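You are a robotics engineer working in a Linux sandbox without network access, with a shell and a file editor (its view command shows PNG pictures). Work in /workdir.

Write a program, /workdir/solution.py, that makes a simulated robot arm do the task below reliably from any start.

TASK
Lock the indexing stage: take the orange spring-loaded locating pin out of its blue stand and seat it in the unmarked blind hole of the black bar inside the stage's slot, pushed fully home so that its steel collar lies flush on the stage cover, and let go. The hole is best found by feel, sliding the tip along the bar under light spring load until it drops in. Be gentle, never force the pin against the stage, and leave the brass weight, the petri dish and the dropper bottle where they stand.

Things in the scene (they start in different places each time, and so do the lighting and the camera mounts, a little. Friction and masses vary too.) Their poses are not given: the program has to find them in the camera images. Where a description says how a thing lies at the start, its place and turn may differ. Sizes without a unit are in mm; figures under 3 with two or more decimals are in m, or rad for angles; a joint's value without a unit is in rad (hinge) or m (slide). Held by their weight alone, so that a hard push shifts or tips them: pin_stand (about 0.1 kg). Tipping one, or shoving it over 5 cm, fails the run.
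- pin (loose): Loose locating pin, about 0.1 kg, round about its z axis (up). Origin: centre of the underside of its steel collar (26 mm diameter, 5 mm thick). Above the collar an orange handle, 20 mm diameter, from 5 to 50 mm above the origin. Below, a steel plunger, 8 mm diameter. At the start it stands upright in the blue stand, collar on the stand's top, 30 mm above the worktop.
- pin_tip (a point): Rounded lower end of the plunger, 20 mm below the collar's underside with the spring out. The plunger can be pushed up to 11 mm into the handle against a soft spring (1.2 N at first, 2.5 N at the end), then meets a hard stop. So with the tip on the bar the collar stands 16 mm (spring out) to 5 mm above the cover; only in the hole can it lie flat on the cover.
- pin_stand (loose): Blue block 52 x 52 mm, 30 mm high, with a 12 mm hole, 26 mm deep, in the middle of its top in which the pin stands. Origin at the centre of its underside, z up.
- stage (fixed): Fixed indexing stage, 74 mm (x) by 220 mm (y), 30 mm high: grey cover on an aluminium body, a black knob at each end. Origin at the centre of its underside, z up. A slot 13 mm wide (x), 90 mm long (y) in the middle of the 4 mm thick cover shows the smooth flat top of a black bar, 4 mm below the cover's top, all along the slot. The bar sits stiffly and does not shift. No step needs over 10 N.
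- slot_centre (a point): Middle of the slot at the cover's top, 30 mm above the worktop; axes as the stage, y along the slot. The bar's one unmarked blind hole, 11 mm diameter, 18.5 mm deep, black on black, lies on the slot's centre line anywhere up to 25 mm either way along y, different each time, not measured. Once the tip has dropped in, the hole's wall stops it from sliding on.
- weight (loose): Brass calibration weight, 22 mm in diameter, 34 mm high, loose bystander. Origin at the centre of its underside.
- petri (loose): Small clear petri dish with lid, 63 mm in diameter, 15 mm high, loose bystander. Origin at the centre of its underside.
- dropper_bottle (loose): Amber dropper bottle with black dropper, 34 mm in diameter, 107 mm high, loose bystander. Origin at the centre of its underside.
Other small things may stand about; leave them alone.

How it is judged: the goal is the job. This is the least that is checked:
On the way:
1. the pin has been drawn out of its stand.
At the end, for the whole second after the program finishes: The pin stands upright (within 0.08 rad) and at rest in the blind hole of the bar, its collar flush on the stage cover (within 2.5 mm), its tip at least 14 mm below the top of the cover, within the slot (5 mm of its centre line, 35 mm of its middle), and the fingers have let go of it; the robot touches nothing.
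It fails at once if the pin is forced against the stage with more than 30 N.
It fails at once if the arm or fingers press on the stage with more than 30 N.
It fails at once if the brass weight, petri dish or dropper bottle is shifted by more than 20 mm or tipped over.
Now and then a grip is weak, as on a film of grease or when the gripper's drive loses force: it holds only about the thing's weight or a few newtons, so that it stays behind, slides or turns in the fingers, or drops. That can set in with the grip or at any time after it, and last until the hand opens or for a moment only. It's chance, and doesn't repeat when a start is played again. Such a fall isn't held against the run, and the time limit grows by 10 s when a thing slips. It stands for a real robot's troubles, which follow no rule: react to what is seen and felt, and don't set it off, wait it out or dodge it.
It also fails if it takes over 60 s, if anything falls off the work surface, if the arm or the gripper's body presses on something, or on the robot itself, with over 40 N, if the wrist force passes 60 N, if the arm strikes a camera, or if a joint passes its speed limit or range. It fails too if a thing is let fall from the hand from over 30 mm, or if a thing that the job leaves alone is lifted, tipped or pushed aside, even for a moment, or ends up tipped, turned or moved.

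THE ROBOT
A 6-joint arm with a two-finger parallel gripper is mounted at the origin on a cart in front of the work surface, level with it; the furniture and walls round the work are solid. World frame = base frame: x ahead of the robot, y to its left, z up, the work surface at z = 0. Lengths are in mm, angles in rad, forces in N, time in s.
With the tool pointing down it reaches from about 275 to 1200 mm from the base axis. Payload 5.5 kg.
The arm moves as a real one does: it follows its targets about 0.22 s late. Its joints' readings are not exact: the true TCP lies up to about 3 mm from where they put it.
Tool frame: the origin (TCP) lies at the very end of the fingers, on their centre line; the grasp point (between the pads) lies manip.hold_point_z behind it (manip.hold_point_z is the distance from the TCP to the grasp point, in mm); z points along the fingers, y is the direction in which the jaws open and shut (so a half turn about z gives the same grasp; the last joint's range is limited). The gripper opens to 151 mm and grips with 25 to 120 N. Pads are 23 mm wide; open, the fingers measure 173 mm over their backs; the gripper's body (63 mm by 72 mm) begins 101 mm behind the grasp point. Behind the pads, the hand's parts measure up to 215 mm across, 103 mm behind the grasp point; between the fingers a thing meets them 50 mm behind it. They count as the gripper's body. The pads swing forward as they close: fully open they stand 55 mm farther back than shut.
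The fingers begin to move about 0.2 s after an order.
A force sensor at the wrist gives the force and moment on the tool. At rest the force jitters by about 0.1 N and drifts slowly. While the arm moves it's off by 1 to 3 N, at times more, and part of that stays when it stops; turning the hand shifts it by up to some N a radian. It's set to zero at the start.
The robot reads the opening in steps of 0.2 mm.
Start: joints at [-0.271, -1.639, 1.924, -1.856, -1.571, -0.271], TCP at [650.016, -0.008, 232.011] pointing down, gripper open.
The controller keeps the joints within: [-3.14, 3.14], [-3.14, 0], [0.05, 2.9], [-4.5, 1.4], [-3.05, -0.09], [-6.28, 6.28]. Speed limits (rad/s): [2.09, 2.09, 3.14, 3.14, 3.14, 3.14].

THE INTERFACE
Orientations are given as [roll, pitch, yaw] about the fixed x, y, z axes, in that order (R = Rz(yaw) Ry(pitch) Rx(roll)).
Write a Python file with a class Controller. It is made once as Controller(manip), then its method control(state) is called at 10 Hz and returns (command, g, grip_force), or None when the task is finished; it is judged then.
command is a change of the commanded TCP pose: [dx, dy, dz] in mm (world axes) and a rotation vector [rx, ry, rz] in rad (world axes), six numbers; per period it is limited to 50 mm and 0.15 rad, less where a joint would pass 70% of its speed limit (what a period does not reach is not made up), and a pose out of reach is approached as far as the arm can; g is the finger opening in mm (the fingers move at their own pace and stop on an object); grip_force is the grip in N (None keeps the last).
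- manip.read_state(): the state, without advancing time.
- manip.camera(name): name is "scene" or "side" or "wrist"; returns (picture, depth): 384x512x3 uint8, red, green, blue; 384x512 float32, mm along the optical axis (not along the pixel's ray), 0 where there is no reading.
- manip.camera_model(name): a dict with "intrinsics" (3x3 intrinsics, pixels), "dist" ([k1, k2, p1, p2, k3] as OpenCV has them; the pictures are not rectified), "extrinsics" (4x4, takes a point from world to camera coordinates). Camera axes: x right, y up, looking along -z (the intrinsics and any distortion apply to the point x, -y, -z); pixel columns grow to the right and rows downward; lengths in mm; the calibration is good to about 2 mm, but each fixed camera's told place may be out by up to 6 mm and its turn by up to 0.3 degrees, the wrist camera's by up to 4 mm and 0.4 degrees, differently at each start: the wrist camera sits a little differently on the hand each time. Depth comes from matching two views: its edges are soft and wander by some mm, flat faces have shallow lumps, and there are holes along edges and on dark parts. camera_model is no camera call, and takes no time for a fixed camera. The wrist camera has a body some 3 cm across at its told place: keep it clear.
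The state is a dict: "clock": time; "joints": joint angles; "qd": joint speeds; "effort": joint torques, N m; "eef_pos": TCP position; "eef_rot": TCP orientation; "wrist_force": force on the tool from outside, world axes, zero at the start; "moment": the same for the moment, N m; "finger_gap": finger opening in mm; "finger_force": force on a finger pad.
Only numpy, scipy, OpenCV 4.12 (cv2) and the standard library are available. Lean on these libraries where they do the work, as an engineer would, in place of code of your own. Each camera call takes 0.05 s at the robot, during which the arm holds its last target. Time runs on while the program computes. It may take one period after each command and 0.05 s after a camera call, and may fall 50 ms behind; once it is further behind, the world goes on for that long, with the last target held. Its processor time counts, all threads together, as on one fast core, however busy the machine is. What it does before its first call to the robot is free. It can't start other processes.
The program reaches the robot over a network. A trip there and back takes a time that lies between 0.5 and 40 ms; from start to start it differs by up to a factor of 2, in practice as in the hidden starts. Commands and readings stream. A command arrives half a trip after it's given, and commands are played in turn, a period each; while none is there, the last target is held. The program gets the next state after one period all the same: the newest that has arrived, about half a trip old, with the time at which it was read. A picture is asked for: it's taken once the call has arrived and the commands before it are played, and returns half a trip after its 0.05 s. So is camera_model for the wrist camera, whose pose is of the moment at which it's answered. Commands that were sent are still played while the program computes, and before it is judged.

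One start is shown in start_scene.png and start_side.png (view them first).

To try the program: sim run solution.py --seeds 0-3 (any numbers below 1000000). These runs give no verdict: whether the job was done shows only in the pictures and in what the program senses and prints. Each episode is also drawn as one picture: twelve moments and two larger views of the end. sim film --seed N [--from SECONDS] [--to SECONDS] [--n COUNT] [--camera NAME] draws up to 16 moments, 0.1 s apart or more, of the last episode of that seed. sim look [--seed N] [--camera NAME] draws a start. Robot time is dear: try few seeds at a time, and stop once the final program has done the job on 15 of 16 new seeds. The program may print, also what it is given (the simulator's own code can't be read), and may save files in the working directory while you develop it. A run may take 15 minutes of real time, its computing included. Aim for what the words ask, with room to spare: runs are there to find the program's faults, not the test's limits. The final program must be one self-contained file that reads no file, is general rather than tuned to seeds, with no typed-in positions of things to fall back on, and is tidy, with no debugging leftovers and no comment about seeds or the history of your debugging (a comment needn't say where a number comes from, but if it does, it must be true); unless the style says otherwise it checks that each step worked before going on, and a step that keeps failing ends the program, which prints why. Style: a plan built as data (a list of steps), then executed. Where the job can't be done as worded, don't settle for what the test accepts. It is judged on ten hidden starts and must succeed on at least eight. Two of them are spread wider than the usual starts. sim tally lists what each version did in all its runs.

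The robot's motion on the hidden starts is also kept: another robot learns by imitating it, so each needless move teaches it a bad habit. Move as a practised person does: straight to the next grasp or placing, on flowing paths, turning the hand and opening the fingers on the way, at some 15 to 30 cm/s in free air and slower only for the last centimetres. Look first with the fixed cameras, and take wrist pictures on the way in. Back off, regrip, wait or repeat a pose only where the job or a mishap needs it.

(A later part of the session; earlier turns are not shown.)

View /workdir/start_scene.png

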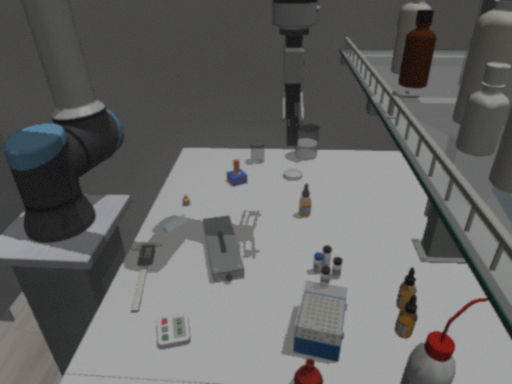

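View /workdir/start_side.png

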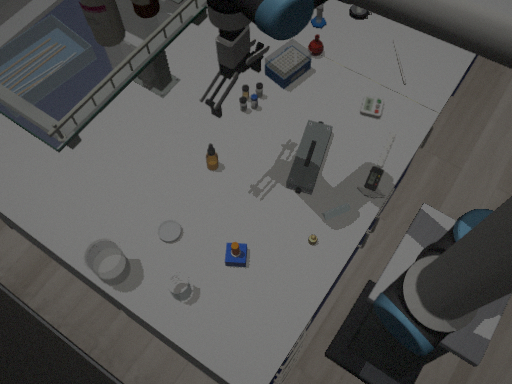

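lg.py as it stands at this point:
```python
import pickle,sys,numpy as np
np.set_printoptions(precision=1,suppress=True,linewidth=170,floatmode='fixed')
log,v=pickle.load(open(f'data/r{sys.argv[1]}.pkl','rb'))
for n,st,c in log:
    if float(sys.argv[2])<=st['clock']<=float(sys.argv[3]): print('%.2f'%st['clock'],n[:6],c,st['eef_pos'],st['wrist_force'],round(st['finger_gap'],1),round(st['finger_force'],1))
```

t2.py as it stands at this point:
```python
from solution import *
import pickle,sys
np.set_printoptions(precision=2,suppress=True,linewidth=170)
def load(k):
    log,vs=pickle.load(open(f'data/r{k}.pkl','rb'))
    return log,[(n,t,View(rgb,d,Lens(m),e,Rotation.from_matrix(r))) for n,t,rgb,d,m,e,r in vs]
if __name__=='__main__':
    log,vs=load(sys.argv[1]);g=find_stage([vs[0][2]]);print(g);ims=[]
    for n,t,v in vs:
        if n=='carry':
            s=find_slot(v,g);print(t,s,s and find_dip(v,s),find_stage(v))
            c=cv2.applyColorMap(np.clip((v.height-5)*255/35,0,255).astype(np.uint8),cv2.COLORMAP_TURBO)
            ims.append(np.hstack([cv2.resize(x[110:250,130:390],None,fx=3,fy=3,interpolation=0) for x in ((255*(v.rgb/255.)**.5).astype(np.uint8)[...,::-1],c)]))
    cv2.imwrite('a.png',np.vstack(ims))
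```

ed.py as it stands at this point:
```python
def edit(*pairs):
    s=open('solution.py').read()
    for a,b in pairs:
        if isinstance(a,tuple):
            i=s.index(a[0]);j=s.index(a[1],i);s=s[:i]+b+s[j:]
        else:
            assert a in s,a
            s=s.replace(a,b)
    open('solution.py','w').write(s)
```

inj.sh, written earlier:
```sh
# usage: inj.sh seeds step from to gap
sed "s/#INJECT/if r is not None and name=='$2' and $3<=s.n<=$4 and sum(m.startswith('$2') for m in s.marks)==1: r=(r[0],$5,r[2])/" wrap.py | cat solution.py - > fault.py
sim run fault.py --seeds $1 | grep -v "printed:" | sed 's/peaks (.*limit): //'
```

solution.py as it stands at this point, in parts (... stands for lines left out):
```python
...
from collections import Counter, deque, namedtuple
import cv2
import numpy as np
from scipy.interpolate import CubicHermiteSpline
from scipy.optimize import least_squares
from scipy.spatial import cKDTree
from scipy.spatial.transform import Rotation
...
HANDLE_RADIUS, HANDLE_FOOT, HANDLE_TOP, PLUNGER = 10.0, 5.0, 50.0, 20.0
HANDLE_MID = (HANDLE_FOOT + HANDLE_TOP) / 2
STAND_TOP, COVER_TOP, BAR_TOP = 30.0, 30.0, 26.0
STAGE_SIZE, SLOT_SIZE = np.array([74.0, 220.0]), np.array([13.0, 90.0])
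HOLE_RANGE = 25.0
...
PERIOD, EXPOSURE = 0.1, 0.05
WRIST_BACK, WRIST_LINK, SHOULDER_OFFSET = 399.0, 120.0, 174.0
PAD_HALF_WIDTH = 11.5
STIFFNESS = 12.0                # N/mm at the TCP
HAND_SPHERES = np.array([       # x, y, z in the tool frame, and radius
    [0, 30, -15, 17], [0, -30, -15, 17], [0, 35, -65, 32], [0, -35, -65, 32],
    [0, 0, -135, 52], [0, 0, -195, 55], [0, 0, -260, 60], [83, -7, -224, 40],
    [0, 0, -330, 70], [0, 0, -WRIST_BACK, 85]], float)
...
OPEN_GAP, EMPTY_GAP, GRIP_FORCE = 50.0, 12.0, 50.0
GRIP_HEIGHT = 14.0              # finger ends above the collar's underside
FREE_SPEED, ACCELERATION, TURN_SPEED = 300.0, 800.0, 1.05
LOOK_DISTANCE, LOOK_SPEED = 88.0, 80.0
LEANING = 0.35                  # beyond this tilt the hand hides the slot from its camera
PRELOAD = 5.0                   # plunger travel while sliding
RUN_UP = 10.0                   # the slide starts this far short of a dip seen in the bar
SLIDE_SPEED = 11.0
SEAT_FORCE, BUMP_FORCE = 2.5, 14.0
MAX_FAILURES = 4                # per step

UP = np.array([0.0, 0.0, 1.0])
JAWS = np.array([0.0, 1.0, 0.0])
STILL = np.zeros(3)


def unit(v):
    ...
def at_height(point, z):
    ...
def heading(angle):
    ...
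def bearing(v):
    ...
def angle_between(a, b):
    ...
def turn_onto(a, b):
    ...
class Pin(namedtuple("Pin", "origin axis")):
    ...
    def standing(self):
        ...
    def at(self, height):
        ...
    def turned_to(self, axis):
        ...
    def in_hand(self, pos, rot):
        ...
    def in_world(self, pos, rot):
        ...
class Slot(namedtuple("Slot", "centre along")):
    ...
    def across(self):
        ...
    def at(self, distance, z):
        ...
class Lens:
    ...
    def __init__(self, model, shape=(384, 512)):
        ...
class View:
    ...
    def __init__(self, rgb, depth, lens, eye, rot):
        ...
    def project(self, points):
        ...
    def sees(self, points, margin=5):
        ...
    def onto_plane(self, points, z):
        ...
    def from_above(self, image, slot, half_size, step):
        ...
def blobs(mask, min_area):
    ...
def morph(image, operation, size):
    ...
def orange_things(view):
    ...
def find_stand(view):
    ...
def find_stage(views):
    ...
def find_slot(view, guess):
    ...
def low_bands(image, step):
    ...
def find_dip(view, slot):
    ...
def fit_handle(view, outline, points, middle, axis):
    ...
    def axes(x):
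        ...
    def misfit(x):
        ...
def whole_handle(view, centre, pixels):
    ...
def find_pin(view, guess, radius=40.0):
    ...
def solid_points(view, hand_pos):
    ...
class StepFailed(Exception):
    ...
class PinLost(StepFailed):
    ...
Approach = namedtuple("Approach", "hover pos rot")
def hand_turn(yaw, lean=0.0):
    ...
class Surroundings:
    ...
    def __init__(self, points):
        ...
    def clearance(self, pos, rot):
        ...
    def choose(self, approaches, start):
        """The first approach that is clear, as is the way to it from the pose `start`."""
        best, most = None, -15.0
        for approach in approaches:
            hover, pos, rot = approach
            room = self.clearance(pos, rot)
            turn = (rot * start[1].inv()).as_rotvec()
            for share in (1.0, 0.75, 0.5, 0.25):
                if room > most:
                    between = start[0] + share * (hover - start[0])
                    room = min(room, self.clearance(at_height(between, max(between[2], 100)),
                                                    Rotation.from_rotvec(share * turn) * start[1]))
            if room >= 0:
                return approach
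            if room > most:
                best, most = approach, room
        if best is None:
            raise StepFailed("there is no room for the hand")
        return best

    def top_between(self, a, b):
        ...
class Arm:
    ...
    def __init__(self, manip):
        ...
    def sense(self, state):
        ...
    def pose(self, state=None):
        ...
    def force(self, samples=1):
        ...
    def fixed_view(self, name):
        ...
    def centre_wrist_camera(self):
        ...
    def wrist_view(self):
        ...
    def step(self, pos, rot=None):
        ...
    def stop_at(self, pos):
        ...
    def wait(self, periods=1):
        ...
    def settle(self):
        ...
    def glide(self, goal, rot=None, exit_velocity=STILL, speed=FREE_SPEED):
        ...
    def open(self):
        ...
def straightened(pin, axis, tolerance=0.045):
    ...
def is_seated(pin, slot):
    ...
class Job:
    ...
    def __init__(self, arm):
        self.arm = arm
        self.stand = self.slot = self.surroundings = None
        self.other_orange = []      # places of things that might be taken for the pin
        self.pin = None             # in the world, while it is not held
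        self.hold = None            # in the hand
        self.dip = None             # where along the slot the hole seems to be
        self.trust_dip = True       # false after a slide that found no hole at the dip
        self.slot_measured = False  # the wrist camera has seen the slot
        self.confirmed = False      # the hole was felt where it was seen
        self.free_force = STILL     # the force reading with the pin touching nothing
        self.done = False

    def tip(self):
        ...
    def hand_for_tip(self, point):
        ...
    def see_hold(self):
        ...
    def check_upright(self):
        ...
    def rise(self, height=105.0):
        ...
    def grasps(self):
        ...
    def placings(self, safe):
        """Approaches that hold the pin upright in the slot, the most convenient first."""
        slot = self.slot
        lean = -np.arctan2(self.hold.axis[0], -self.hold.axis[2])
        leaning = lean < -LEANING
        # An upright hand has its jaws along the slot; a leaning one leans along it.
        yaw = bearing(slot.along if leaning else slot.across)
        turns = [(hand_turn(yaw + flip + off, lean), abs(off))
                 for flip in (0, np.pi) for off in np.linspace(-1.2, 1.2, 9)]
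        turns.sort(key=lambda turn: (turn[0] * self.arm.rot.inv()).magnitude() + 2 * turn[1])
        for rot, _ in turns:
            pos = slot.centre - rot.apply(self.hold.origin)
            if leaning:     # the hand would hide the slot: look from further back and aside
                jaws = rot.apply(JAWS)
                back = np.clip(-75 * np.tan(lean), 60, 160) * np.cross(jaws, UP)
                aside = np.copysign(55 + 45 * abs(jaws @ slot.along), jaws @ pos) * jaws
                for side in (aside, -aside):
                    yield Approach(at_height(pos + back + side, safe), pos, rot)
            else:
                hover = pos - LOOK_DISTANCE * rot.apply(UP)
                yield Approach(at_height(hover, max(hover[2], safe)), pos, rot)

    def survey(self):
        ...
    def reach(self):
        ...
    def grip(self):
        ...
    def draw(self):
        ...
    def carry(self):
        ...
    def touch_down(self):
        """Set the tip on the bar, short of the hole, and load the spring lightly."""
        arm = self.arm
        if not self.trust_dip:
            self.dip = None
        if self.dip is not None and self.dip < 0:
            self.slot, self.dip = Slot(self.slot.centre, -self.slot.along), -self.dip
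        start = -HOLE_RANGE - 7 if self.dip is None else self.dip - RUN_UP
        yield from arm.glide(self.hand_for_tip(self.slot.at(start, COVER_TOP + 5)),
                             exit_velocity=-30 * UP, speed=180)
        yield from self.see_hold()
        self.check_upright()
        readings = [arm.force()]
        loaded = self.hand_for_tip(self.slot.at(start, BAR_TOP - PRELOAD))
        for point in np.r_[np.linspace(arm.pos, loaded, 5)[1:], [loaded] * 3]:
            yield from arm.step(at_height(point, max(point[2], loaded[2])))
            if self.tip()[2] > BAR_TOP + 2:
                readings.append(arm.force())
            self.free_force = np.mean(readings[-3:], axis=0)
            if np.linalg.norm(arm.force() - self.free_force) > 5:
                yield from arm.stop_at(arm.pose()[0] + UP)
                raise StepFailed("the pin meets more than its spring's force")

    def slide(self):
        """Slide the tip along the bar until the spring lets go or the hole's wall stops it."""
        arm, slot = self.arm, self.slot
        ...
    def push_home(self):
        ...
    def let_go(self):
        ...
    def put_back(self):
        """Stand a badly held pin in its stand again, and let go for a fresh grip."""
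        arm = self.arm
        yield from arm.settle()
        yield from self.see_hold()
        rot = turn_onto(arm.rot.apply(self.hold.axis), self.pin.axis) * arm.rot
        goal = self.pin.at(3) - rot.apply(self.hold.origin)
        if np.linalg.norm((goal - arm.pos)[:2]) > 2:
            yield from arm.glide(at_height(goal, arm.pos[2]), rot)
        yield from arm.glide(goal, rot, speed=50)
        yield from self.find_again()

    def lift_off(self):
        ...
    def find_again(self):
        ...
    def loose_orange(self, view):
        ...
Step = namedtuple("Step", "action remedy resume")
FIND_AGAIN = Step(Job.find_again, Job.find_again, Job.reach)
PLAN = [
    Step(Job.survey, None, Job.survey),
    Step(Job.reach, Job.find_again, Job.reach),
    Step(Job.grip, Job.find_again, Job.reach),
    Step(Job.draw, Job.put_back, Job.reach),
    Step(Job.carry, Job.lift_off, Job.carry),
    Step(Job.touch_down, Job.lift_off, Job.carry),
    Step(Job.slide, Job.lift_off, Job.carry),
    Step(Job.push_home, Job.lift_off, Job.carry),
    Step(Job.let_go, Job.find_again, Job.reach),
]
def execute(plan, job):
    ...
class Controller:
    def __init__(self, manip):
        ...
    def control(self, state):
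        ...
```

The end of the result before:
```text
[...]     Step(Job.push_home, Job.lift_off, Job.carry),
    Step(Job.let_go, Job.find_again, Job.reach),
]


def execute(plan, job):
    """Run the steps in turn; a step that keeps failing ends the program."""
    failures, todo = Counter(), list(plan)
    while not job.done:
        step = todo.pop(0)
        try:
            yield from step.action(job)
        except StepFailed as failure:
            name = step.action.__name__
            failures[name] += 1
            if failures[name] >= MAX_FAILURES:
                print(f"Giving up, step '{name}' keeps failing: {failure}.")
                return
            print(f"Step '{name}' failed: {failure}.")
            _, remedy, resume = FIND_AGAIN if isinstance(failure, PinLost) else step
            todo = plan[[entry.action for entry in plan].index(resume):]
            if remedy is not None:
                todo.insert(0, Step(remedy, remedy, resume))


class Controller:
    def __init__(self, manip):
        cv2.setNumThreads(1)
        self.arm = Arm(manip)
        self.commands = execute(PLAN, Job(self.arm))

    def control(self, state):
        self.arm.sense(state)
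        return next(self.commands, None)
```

```bash
cd /workdir; python3 lg.py 85782 3.8 5.4;  python3 lg.py 85782 8.5 9.5; cat > t8.py <<'E'
from t2 import *
import glob
log,vs=load(50655);g=find_stage([vs[0][2],vs[1][2]]);print(g)
n,t,v=[x for x in vs if x[0]=='carry'][-1];print(log[-1][1]['eef_pos'],log[-1][1]['eef_rot'])
c=cv2.applyColorMap(np.clip((v.height+5)*255/45,0,255).astype(np.uint8),cv2.COLORMAP_TURBO)
cv2.imwrite('a.png',cv2.resize(np.hstack([v.rgb[...,::-1],c]),None,fx=1.5,fy=1.5))
o=[]
for f in glob.glob('data/r*.pkl'):
    log,_=pickle.load(open(f,'rb'));i=[k for k,l in enumerate(log) if l[0]=='slide']
    if i: F=np.array([l[1]['wrist_force'][2] for l in log]);i=i[0];o.append(F[i]-F[i-6:i-3].mean())
print(np.sort(o))
E
python3 t8.py; cp data/r50655.pkl data/re50655.pkl
```

View /workdir/a.png

```text
3.82 grip [591.1 398.2  44.9] [591.1 398.2  44.7] [ 0.1 -0.1  0.0] 22.3 0.0
3.92 draw [591.1 398.2  48.9] [591.5 398.3  45.1] [0.3 0.1 4.1] 17.3 50.4
4.02 draw [591.1 398.2  58.8] [591.5 398.3  45.1] [0.5 0.2 0.9] 17.3 50.0
4.12 draw [591.1 398.2  71.6] [591.0 398.1  46.1] [-0.1 -0.3 -1.5] 18.4 26.7
4.22 draw [591.1 398.2  84.6] [590.9 398.1  50.3] [-0.2  0.1 -1.9] 18.6 22.1
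4.32 draw [591.1 398.2  94.9] [591.0 398.1  58.4] [-0.8 -0.7 -1.4] 18.6 22.0
4.42 draw [591.1 398.2 105.2] [591.1 398.2  69.0] [ 0.4 -0.6 -1.2] 18.6 22.0
4.58 put_ba [591.1 398.2 110.3] [591.4 398.3  86.1] [-0.2 -0.1 -0.7] 18.6 22.0
4.68 put_ba [591.1 398.2 110.3] [591.2 398.2  93.9] [ 0.1  0.3 -0.9] 18.6 22.0
4.78 put_ba [591.1 398.2 110.3] [591.2 398.2 101.3] [ 0.2 -0.0 -0.5] 18.6 22.0
4.88 put_ba [591.1 398.2 110.3] [591.3 398.2 106.2] [-0.2  0.1 -0.1] 18.6 22.0
4.98 put_ba [591.1 398.2 110.3] [591.2 398.2 108.5] [-0.0  0.2 -0.4] 18.6 22.0
5.08 put_ba [591.1 398.2 110.3] [591.1 398.2 109.5] [-0.1 -0.2 -0.7] 18.6 22.0
5.24 put_ba [591.1 398.2 109.8] [591.1 398.2 110.1] [ 0.1  0.0 -0.7] 18.6 22.0
5.34 put_ba [591.1 398.2 108.4] [591.1 398.2 110.2] [-0.1 -0.0 -0.6] 18.6 22.0
8.57 grip [591.1 398.3  44.8] [591.1 398.3  44.4] [-0.1  0.1  0.1] 22.3 0.0
8.68 draw [591.1 398.3  48.8] [591.4 398.4  44.8] [0.7 0.2 2.6] 17.3 50.2
8.78 draw [591.1 398.3  58.6] [591.3 398.4  44.9] [ 0.3 -0.1 -0.0] 17.3 49.9
8.88 draw [591.1 398.3  71.5] [590.9 398.2  45.9] [-0.1 -0.0 -1.2] 19.0 16.3
8.97 draw [591.1 398.3  84.5] [590.9 398.2  50.2] [-0.2  0.1 -1.2] 19.4 5.9
9.07 draw [591.1 398.3  94.8] [590.9 398.2  58.2] [-0.0  0.2 -0.9] 19.4 4.8
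9.18 draw [591.1 398.3 105.1] [591.1 398.3  68.9] [ 0.4  0.3 -0.6] 19.0 7.3
9.33 find_a [591.1 398.3 110.2] [591.4 398.4  85.4] [0.4 0.1 0.5] 0.4 0.0
9.43 find_a [591.1 398.3 110.2] [591.2 398.3  93.6] [-0.4 -0.3  0.5] 0.0 0.0
Slot(centre=array([589.18, -71.83,  30.  ]), along=array([-0.15,  0.99,  0.  ]))
[620.09  88.88 191.26] [ 3.14 -1.36 -1.42]
[-0.31  0.8   1.3   1.49  1.56  1.59  1.66  1.76  1.79  1.82  1.94  1.95  1.95  1.96  1.96  2.14  2.14  2.14  2.17  2.18  2.2   2.24  2.37  2.42  2.42]
```

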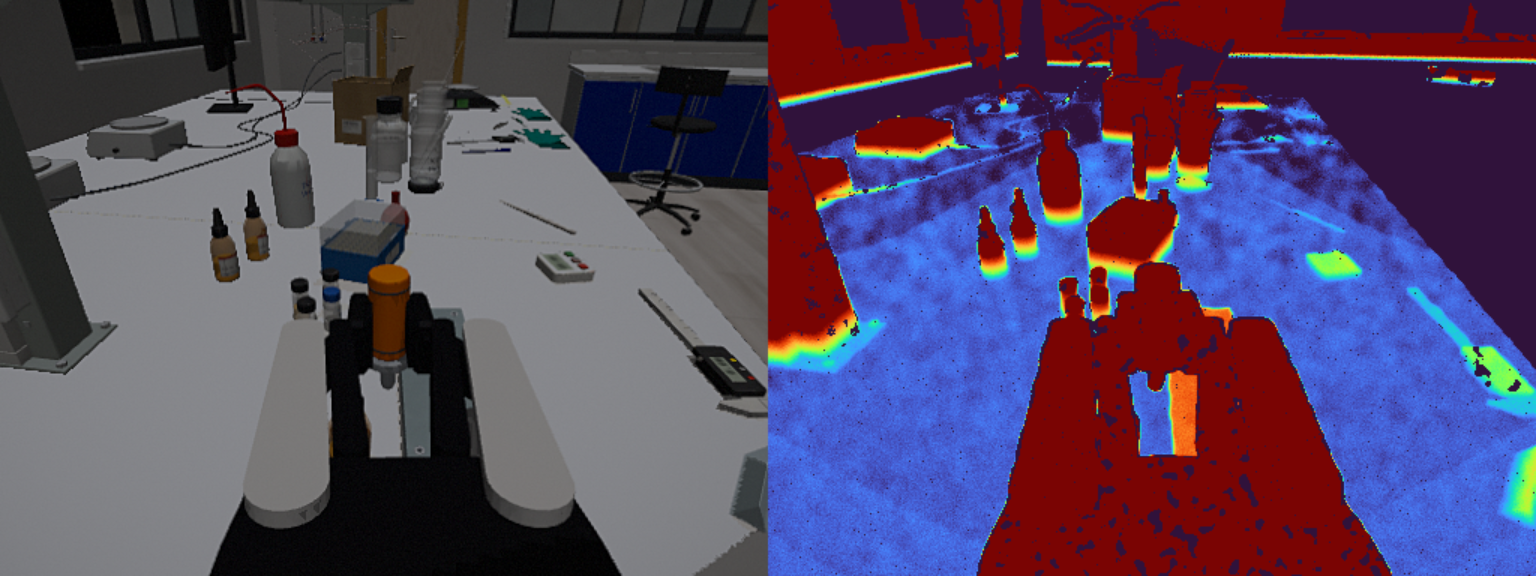

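```bash
cd /workdir; python3 - <<'E'
from ed import edit
edit(
("""                aside = np.copysign(55 + 45 * abs(jaws @ slot.along), jaws @ pos) * jaws
""","""                offset = 55 + 45 * abs(jaws @ slot.along) + np.clip(2 * (safe - 110), 0, 85)
                aside = np.copysign(offset, jaws @ pos) * jaws
"""),
("            room = self.clearance(pos, rot)\n","            room = min(self.clearance(point, rot) for point in np.linspace(pos, hover, 4)[:3])\n"),
("MAX_FAILURES = 4 ","MAX_FAILURES = 5 "),
("arm.glide(goal, rot, speed=50)","arm.glide(goal, rot, speed=80)"),
("""its spring's force")
""","""its spring's force")
        if arm.force()[2] - self.free_force[2] < 0.3:
            self.trust_dip = self.dip is None
            raise StepFailed("the spring is not loaded")
"""),
("# false after a slide that found no hole at the dip","# false after a try at the dip has failed"),
("""        self.pin = None             # in the world, while it is not held
        self.hold = None            # in the hand
""","""        self.pin = None             # the pin's pose where it last stood or lay
        self.hold = None            # the pin's pose in the hand
"""),
)
E
(cat solution.py; echo "def find_dip(v,s): return None"; cat wrap.py) > nohint.py; sim run nohint.py --seeds 30-32 | grep -v printed | sed 's/peaks (.*limit): //'; sh inj.sh 22 carry 12 15 24; awk 'length>100' solution.py
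```

```text
seed 30: ran (16.67 s, 0.06 s of it while the program computed)
  {'wrist_N': 8.44, 'joint_speed': 0.27}
    The pin is seated and released; its collar is seen +0.1 mm from the cover's top.
    KEY 42435 reach@0.1 grip@2.4 draw@3.0 carry@3.7 touch_down@5.6 slide@7.0 push_home@11.3 let_go@14.3 end@15.4
seed 31: ran (16.06 s, 0.06 s of it while the program computed)
  {'wrist_N': 8.81, 'joint_speed': 0.21}
    The pin is seated and released; its collar is seen -0.2 mm from the cover's top.
    KEY 35311 reach@0.1 grip@2.4 draw@3.0 carry@3.7 touch_down@5.5 slide@6.8 push_home@10.7 let_go@13.7 end@14.8
seed 32: ran (16.47 s, 0.06 s of it while the program computed)
  {'wrist_N': 8.96, 'joint_speed': 0.24}
    The pin is seated and released; its collar is seen +0.2 mm from the cover's top.
    KEY 712 reach@0.1 grip@2.8 draw@3.4 carry@4.1 touch_down@5.8 slide@7.1 push_home@11.0 let_go@14.1 end@15.2
seed 30 drawn, picture: /workdir/pics/film_44_30.png
seed 31 drawn, picture: /workdir/pics/film_44_31.png
seed 32 drawn, picture: /workdir/pics/film_44_32.png
3 run
seed 22: ran (26.77 s, 0.05 s of it while the program computed)
  {'wrist_N': 9.5, 'joint_speed': 0.23}
    Step 'draw' failed: the pin slipped out of the fingers.
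    Step 'carry' failed: the pin slipped out of the fingers.
    The pin is seated and released; its collar is seen +0.3 mm from the cover's top.
    KEY 50655 reach@0.1 grip@2.9 draw@3.5 find_again@4.2 reach@5.5 grip@6.2 draw@6.8 carry@7.5 find_again@9.4 reach@10.9 grip@14.4 draw@15.0 carry@15.6 touch_down@19.5 slide@21.4 push_home@22.7 let_go@24.4 end@25.5
seed 22 drawn, picture: /workdir/pics/film_45_22.png
1 run
```

```bash
cd /workdir; for r in 1000-1007 1008-1015; do sim run solution.py --seeds $r | grep -v printed | sed 's/peaks (.*limit): //'; done | tee final.log | grep -v drawn; python3 - <<'E'
import re,cv2,numpy as np
fs=re.findall(r'picture: (\S+)',open('final.log').read());print(len(fs))
ims=[]
for f in fs:
    im=cv2.imread(f);a=cv2.resize(im[675:],None,fx=.64,fy=.64,interpolation=cv2.INTER_AREA)
    b=cv2.resize(np.vstack([im[:225,:300],im[450:675,900:]]),(192,a.shape[0]),interpolation=cv2.INTER_AREA);ims.append(np.hstack([b,a]))
for k,n in ((0,'a'),(8,'b')):
    s=ims[k:k+8]
    if len(s)==8: cv2.imwrite(n+'.png',np.vstack([np.hstack(s[i:i+2]) for i in range(0,8,2)]))
E
```

View /workdir/a.png

View /workdir/b.png

```text
seed 1000: ran (12.3 s, 0.06 s of it while the program computed)
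  {'wrist_N': 9.25, 'joint_speed': 0.23}
    The pin is seated and released; its collar is seen -0.4 mm from the cover's top.
seed 1001: ran (16.22 s, 0.06 s of it while the program computed)
  {'wrist_N': 8.3, 'joint_speed': 0.26}
    Step 'draw' failed: the pin slipped out of the fingers.
    The pin is seated and released; its collar is seen +0.2 mm from the cover's top.
seed 1002: ran (12.41 s, 0.06 s of it while the program computed)
  {'wrist_N': 9.16, 'joint_speed': 0.19}
    The pin is seated and released; its collar is seen +0.0 mm from the cover's top.
seed 1003: ran (15.22 s, 0.06 s of it while the program computed)
  {'wrist_N': 8.49, 'joint_speed': 0.25}
    Step 'draw' failed: the pin slipped out of the fingers.
    The pin is seated and released; its collar is seen +0.0 mm from the cover's top.
seed 1004: ran (11.79 s, 0.05 s of it while the program computed)
  {'wrist_N': 8.41, 'joint_speed': 0.23}
    The pin is seated and released; its collar is seen +0.1 mm from the cover's top.
seed 1005: ran (12.22 s, 0.06 s of it while the program computed)
  {'wrist_N': 8.07, 'joint_speed': 0.23}
    The pin is seated and released; its collar is seen -0.3 mm from the cover's top.
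seed 1006: ran (13.71 s, 0.05 s of it while the program computed)
  {'wrist_N': 8.95, 'joint_speed': 0.27}
    The pin is seated and released; its collar is seen -0.1 mm from the cover's top.
seed 1007: ran (13.59 s, 0.06 s of it while the program computed)
  {'wrist_N': 9.54, 'joint_speed': 0.3}
    The pin is seated and released; its collar is seen -0.1 mm from the cover's top.
8 run
seed 1008: ran (12.71 s, 0.05 s of it while the program computed)
  {'wrist_N': 8.8, 'joint_speed': 0.31}
    The pin is seated and released; its collar is seen -0.1 mm from the cover's top.
seed 1009: ran (11.79 s, 0.05 s of it while the program computed)
  {'wrist_N': 9.38, 'joint_speed': 0.21}
    The pin is seated and released; its collar is seen +0.2 mm from the cover's top.
seed 1010: ran (12.7 s, 0.05 s of it while the program computed)
  {'wrist_N': 8.23, 'joint_speed': 0.26}
    The pin is seated and released; its collar is seen -0.2 mm from the cover's top.
seed 1011: ran (12.8 s, 0.05 s of it while the program computed)
  {'wrist_N': 8.44, 'joint_speed': 0.27}
    The pin is seated and released; its collar is seen +0.0 mm from the cover's top.
seed 1012: ran (11.97 s, 0.05 s of it while the program computed)
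  {'wrist_N': 8.84, 'joint_speed': 0.29}
    The pin is seated and released; its collar is seen +0.0 mm from the cover's top.
seed 1013: ran (15.96 s, 0.05 s of it while the program computed)
  {'wrist_N': 8.87, 'joint_speed': 0.27}
    Step 'draw' failed: the grip does not hold.
    Step 'put_back' failed: the pin slipped out of the fingers.
    The pin is seated and released; its collar is seen -0.2 mm from the cover's top.
seed 1014: ran (12.12 s, 0.06 s of it while the program computed)
  {'wrist_N': 8.71, 'joint_speed': 0.31}
    The pin is seated and released; its collar is seen -0.1 mm from the cover's top.
seed 1015: ran (12.46 s, 0.06 s of it while the program computed)
  {'wrist_N': 8.38, 'joint_speed': 0.25}
    The pin is seated and released; its collar is seen -0.0 mm from the cover's top.
8 run
16
```

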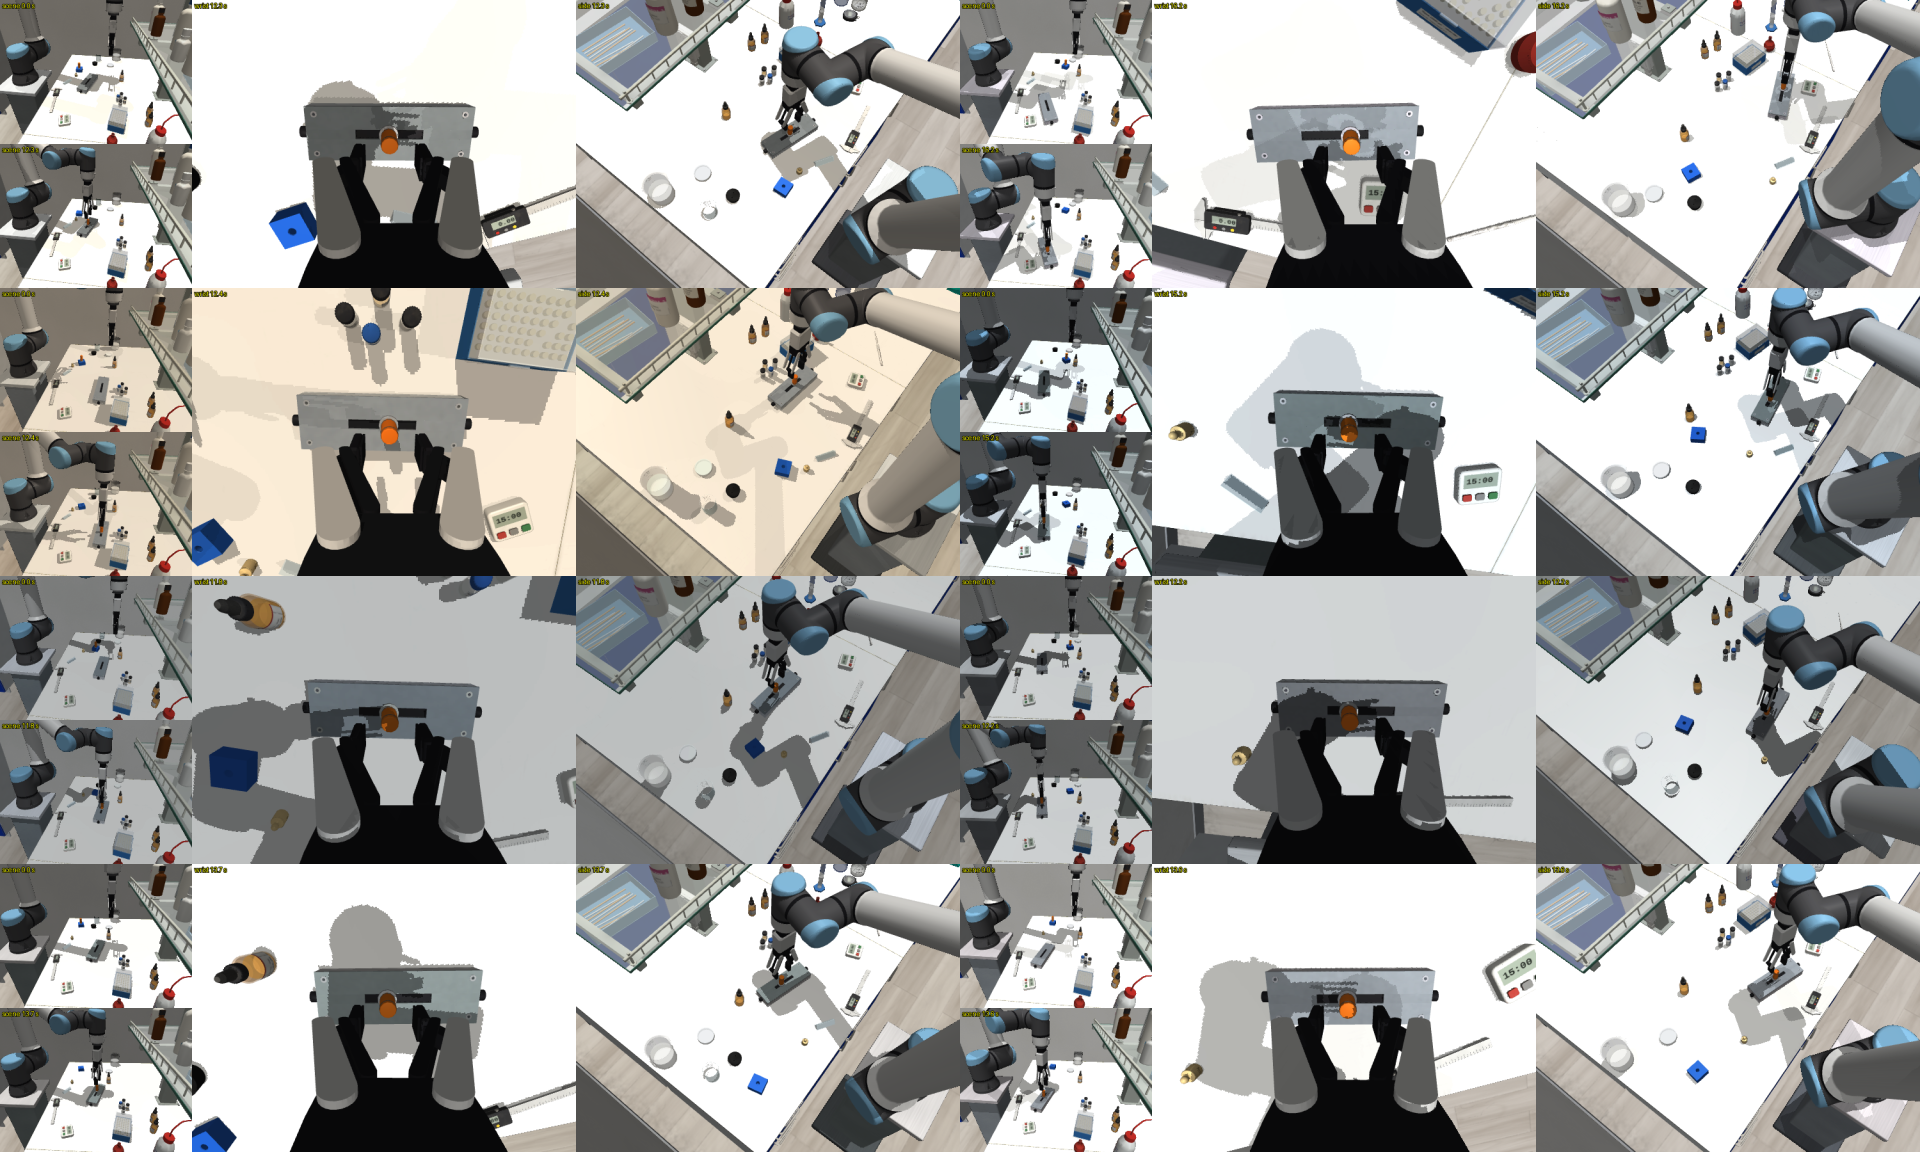

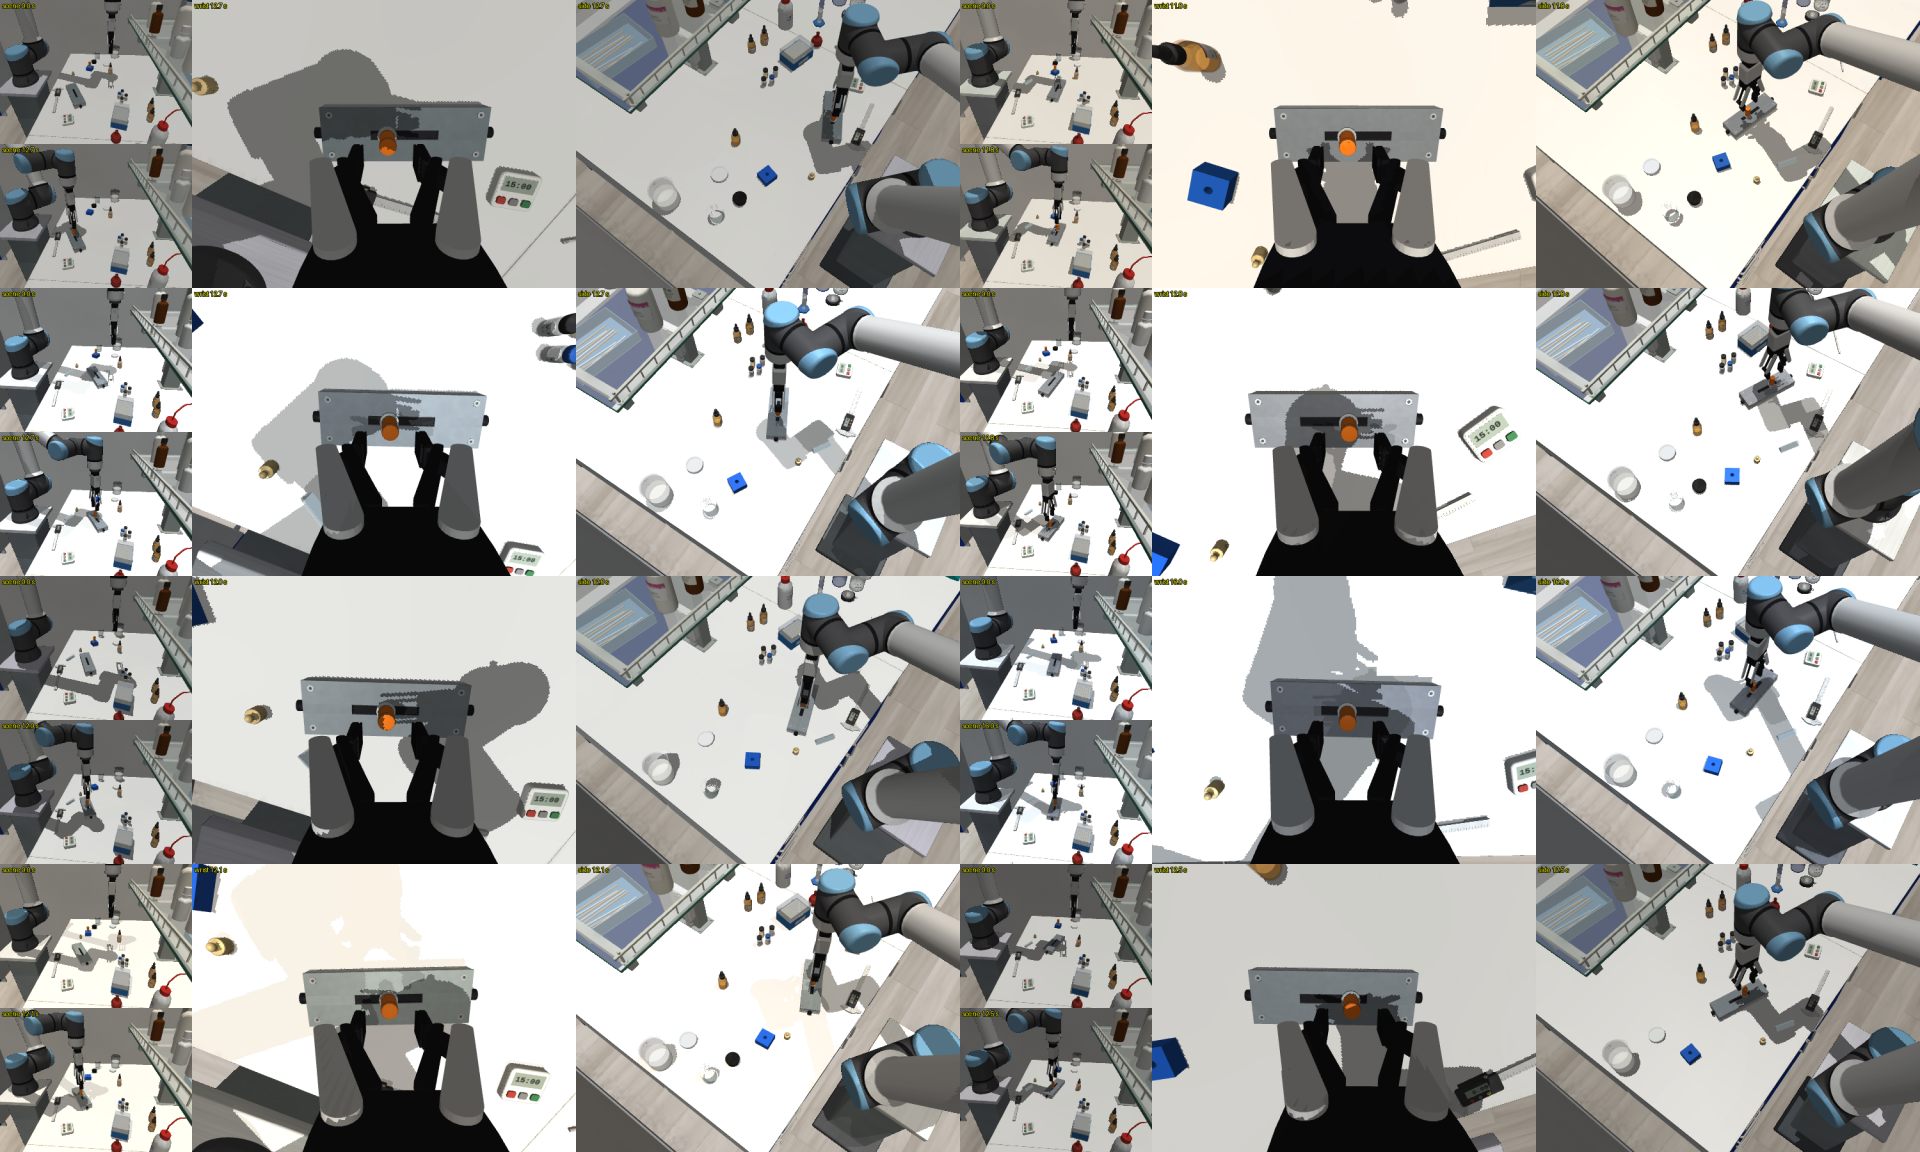

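```bash
cd /workdir; grep -n "print(\|open(\|seed\|DEV\|pickle" solution.py; wc -l solution.py; for n in $(grep -oE "\b[A-Z][A-Z_]{3,}\b" solution.py | sort -u); do [ $(grep -ow $n solution.py | wc -l) -lt 2 ] && echo unused $n; done; sim tally; mkdir -p dev; mv cap.* v*.py t?.py p1.py per.py ex1.py ed.py lg.py wrap.py dev.py fault.py nohint.py *.sh final.log a.png b.png h.png m?.png data dev/; rm -rf __pycache__; ls
```

```text
544:    def open(self):
814:        yield from arm.open()
822:        print(f"The pin is seated and released; its collar is seen "
847:        yield from arm.open()
912:                print(f"Giving up, step '{name}' keeps failing: {failure}.")
914:            print(f"Step '{name}' failed: {failure}.")
929 solution.py
unused DIST_HUBER
unused INTER_LINEAR
unused MORPH_ERODE
unused MORPH_GRADIENT
unused TM_CCOEFF_NORMED
versions 1-6: 29 runs
version 7, fault.py: 2 runs, on seeds 1-2; peak wrist force 11 N, highest fall 93 mm, largest shift of a thing to be left alone 1 mm
version 8, fault.py: 2 runs, on seeds 20-21; peak wrist force 9 N, highest fall 38 mm, largest shift of a thing to be left alone 1 mm
version 9, fault.py: 2 runs, on seeds 22-23; peak wrist force 10 N, highest fall 154 mm, largest shift of a thing to be left alone 0 mm
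version 10, fault.py: 1 runs, on seeds 24; peak wrist force 9 N, highest fall 34 mm, largest shift of a thing to be left alone 0 mm
version 11, fault.py: 1 runs, on seeds 22; peak wrist force 9 N, highest fall 175 mm, largest shift of a thing to be left alone 0 mm
version 12, fault.py: 1 runs, on seeds 25; peak wrist force 10 N, highest fall 2 mm, largest shift of a thing to be left alone 0 mm
version 13, fault.py: 1 runs, on seeds 26; peak wrist force 9 N, highest fall 0 mm, largest shift of a thing to be left alone 0 mm
version 14, fault.py: 1 runs, on seeds 27; peak wrist force 9 N, highest fall 45 mm, largest shift of a thing to be left alone 0 mm
version 15, fault.py: 1 runs, on seeds 28; peak wrist force 8 N, highest fall 12 mm, largest shift of a thing to be left alone 0 mm
version 16, nohint.py: 3 runs, on seeds 30-32; peak wrist force 9 N, highest fall 0 mm, largest shift of a thing to be left alone 1 mm
version 17, fault.py: 1 runs, on seeds 22; peak wrist force 10 N, highest fall 144 mm, largest shift of a thing to be left alone 0 mm
version 18, solution.py as it stands: 16 runs, on seeds 1000-1015; peak wrist force 10 N, highest fall 6 mm, largest shift of a thing to be left alone 1 mm
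dev
pics
solution.py
start_scene.png
start_side.png
```

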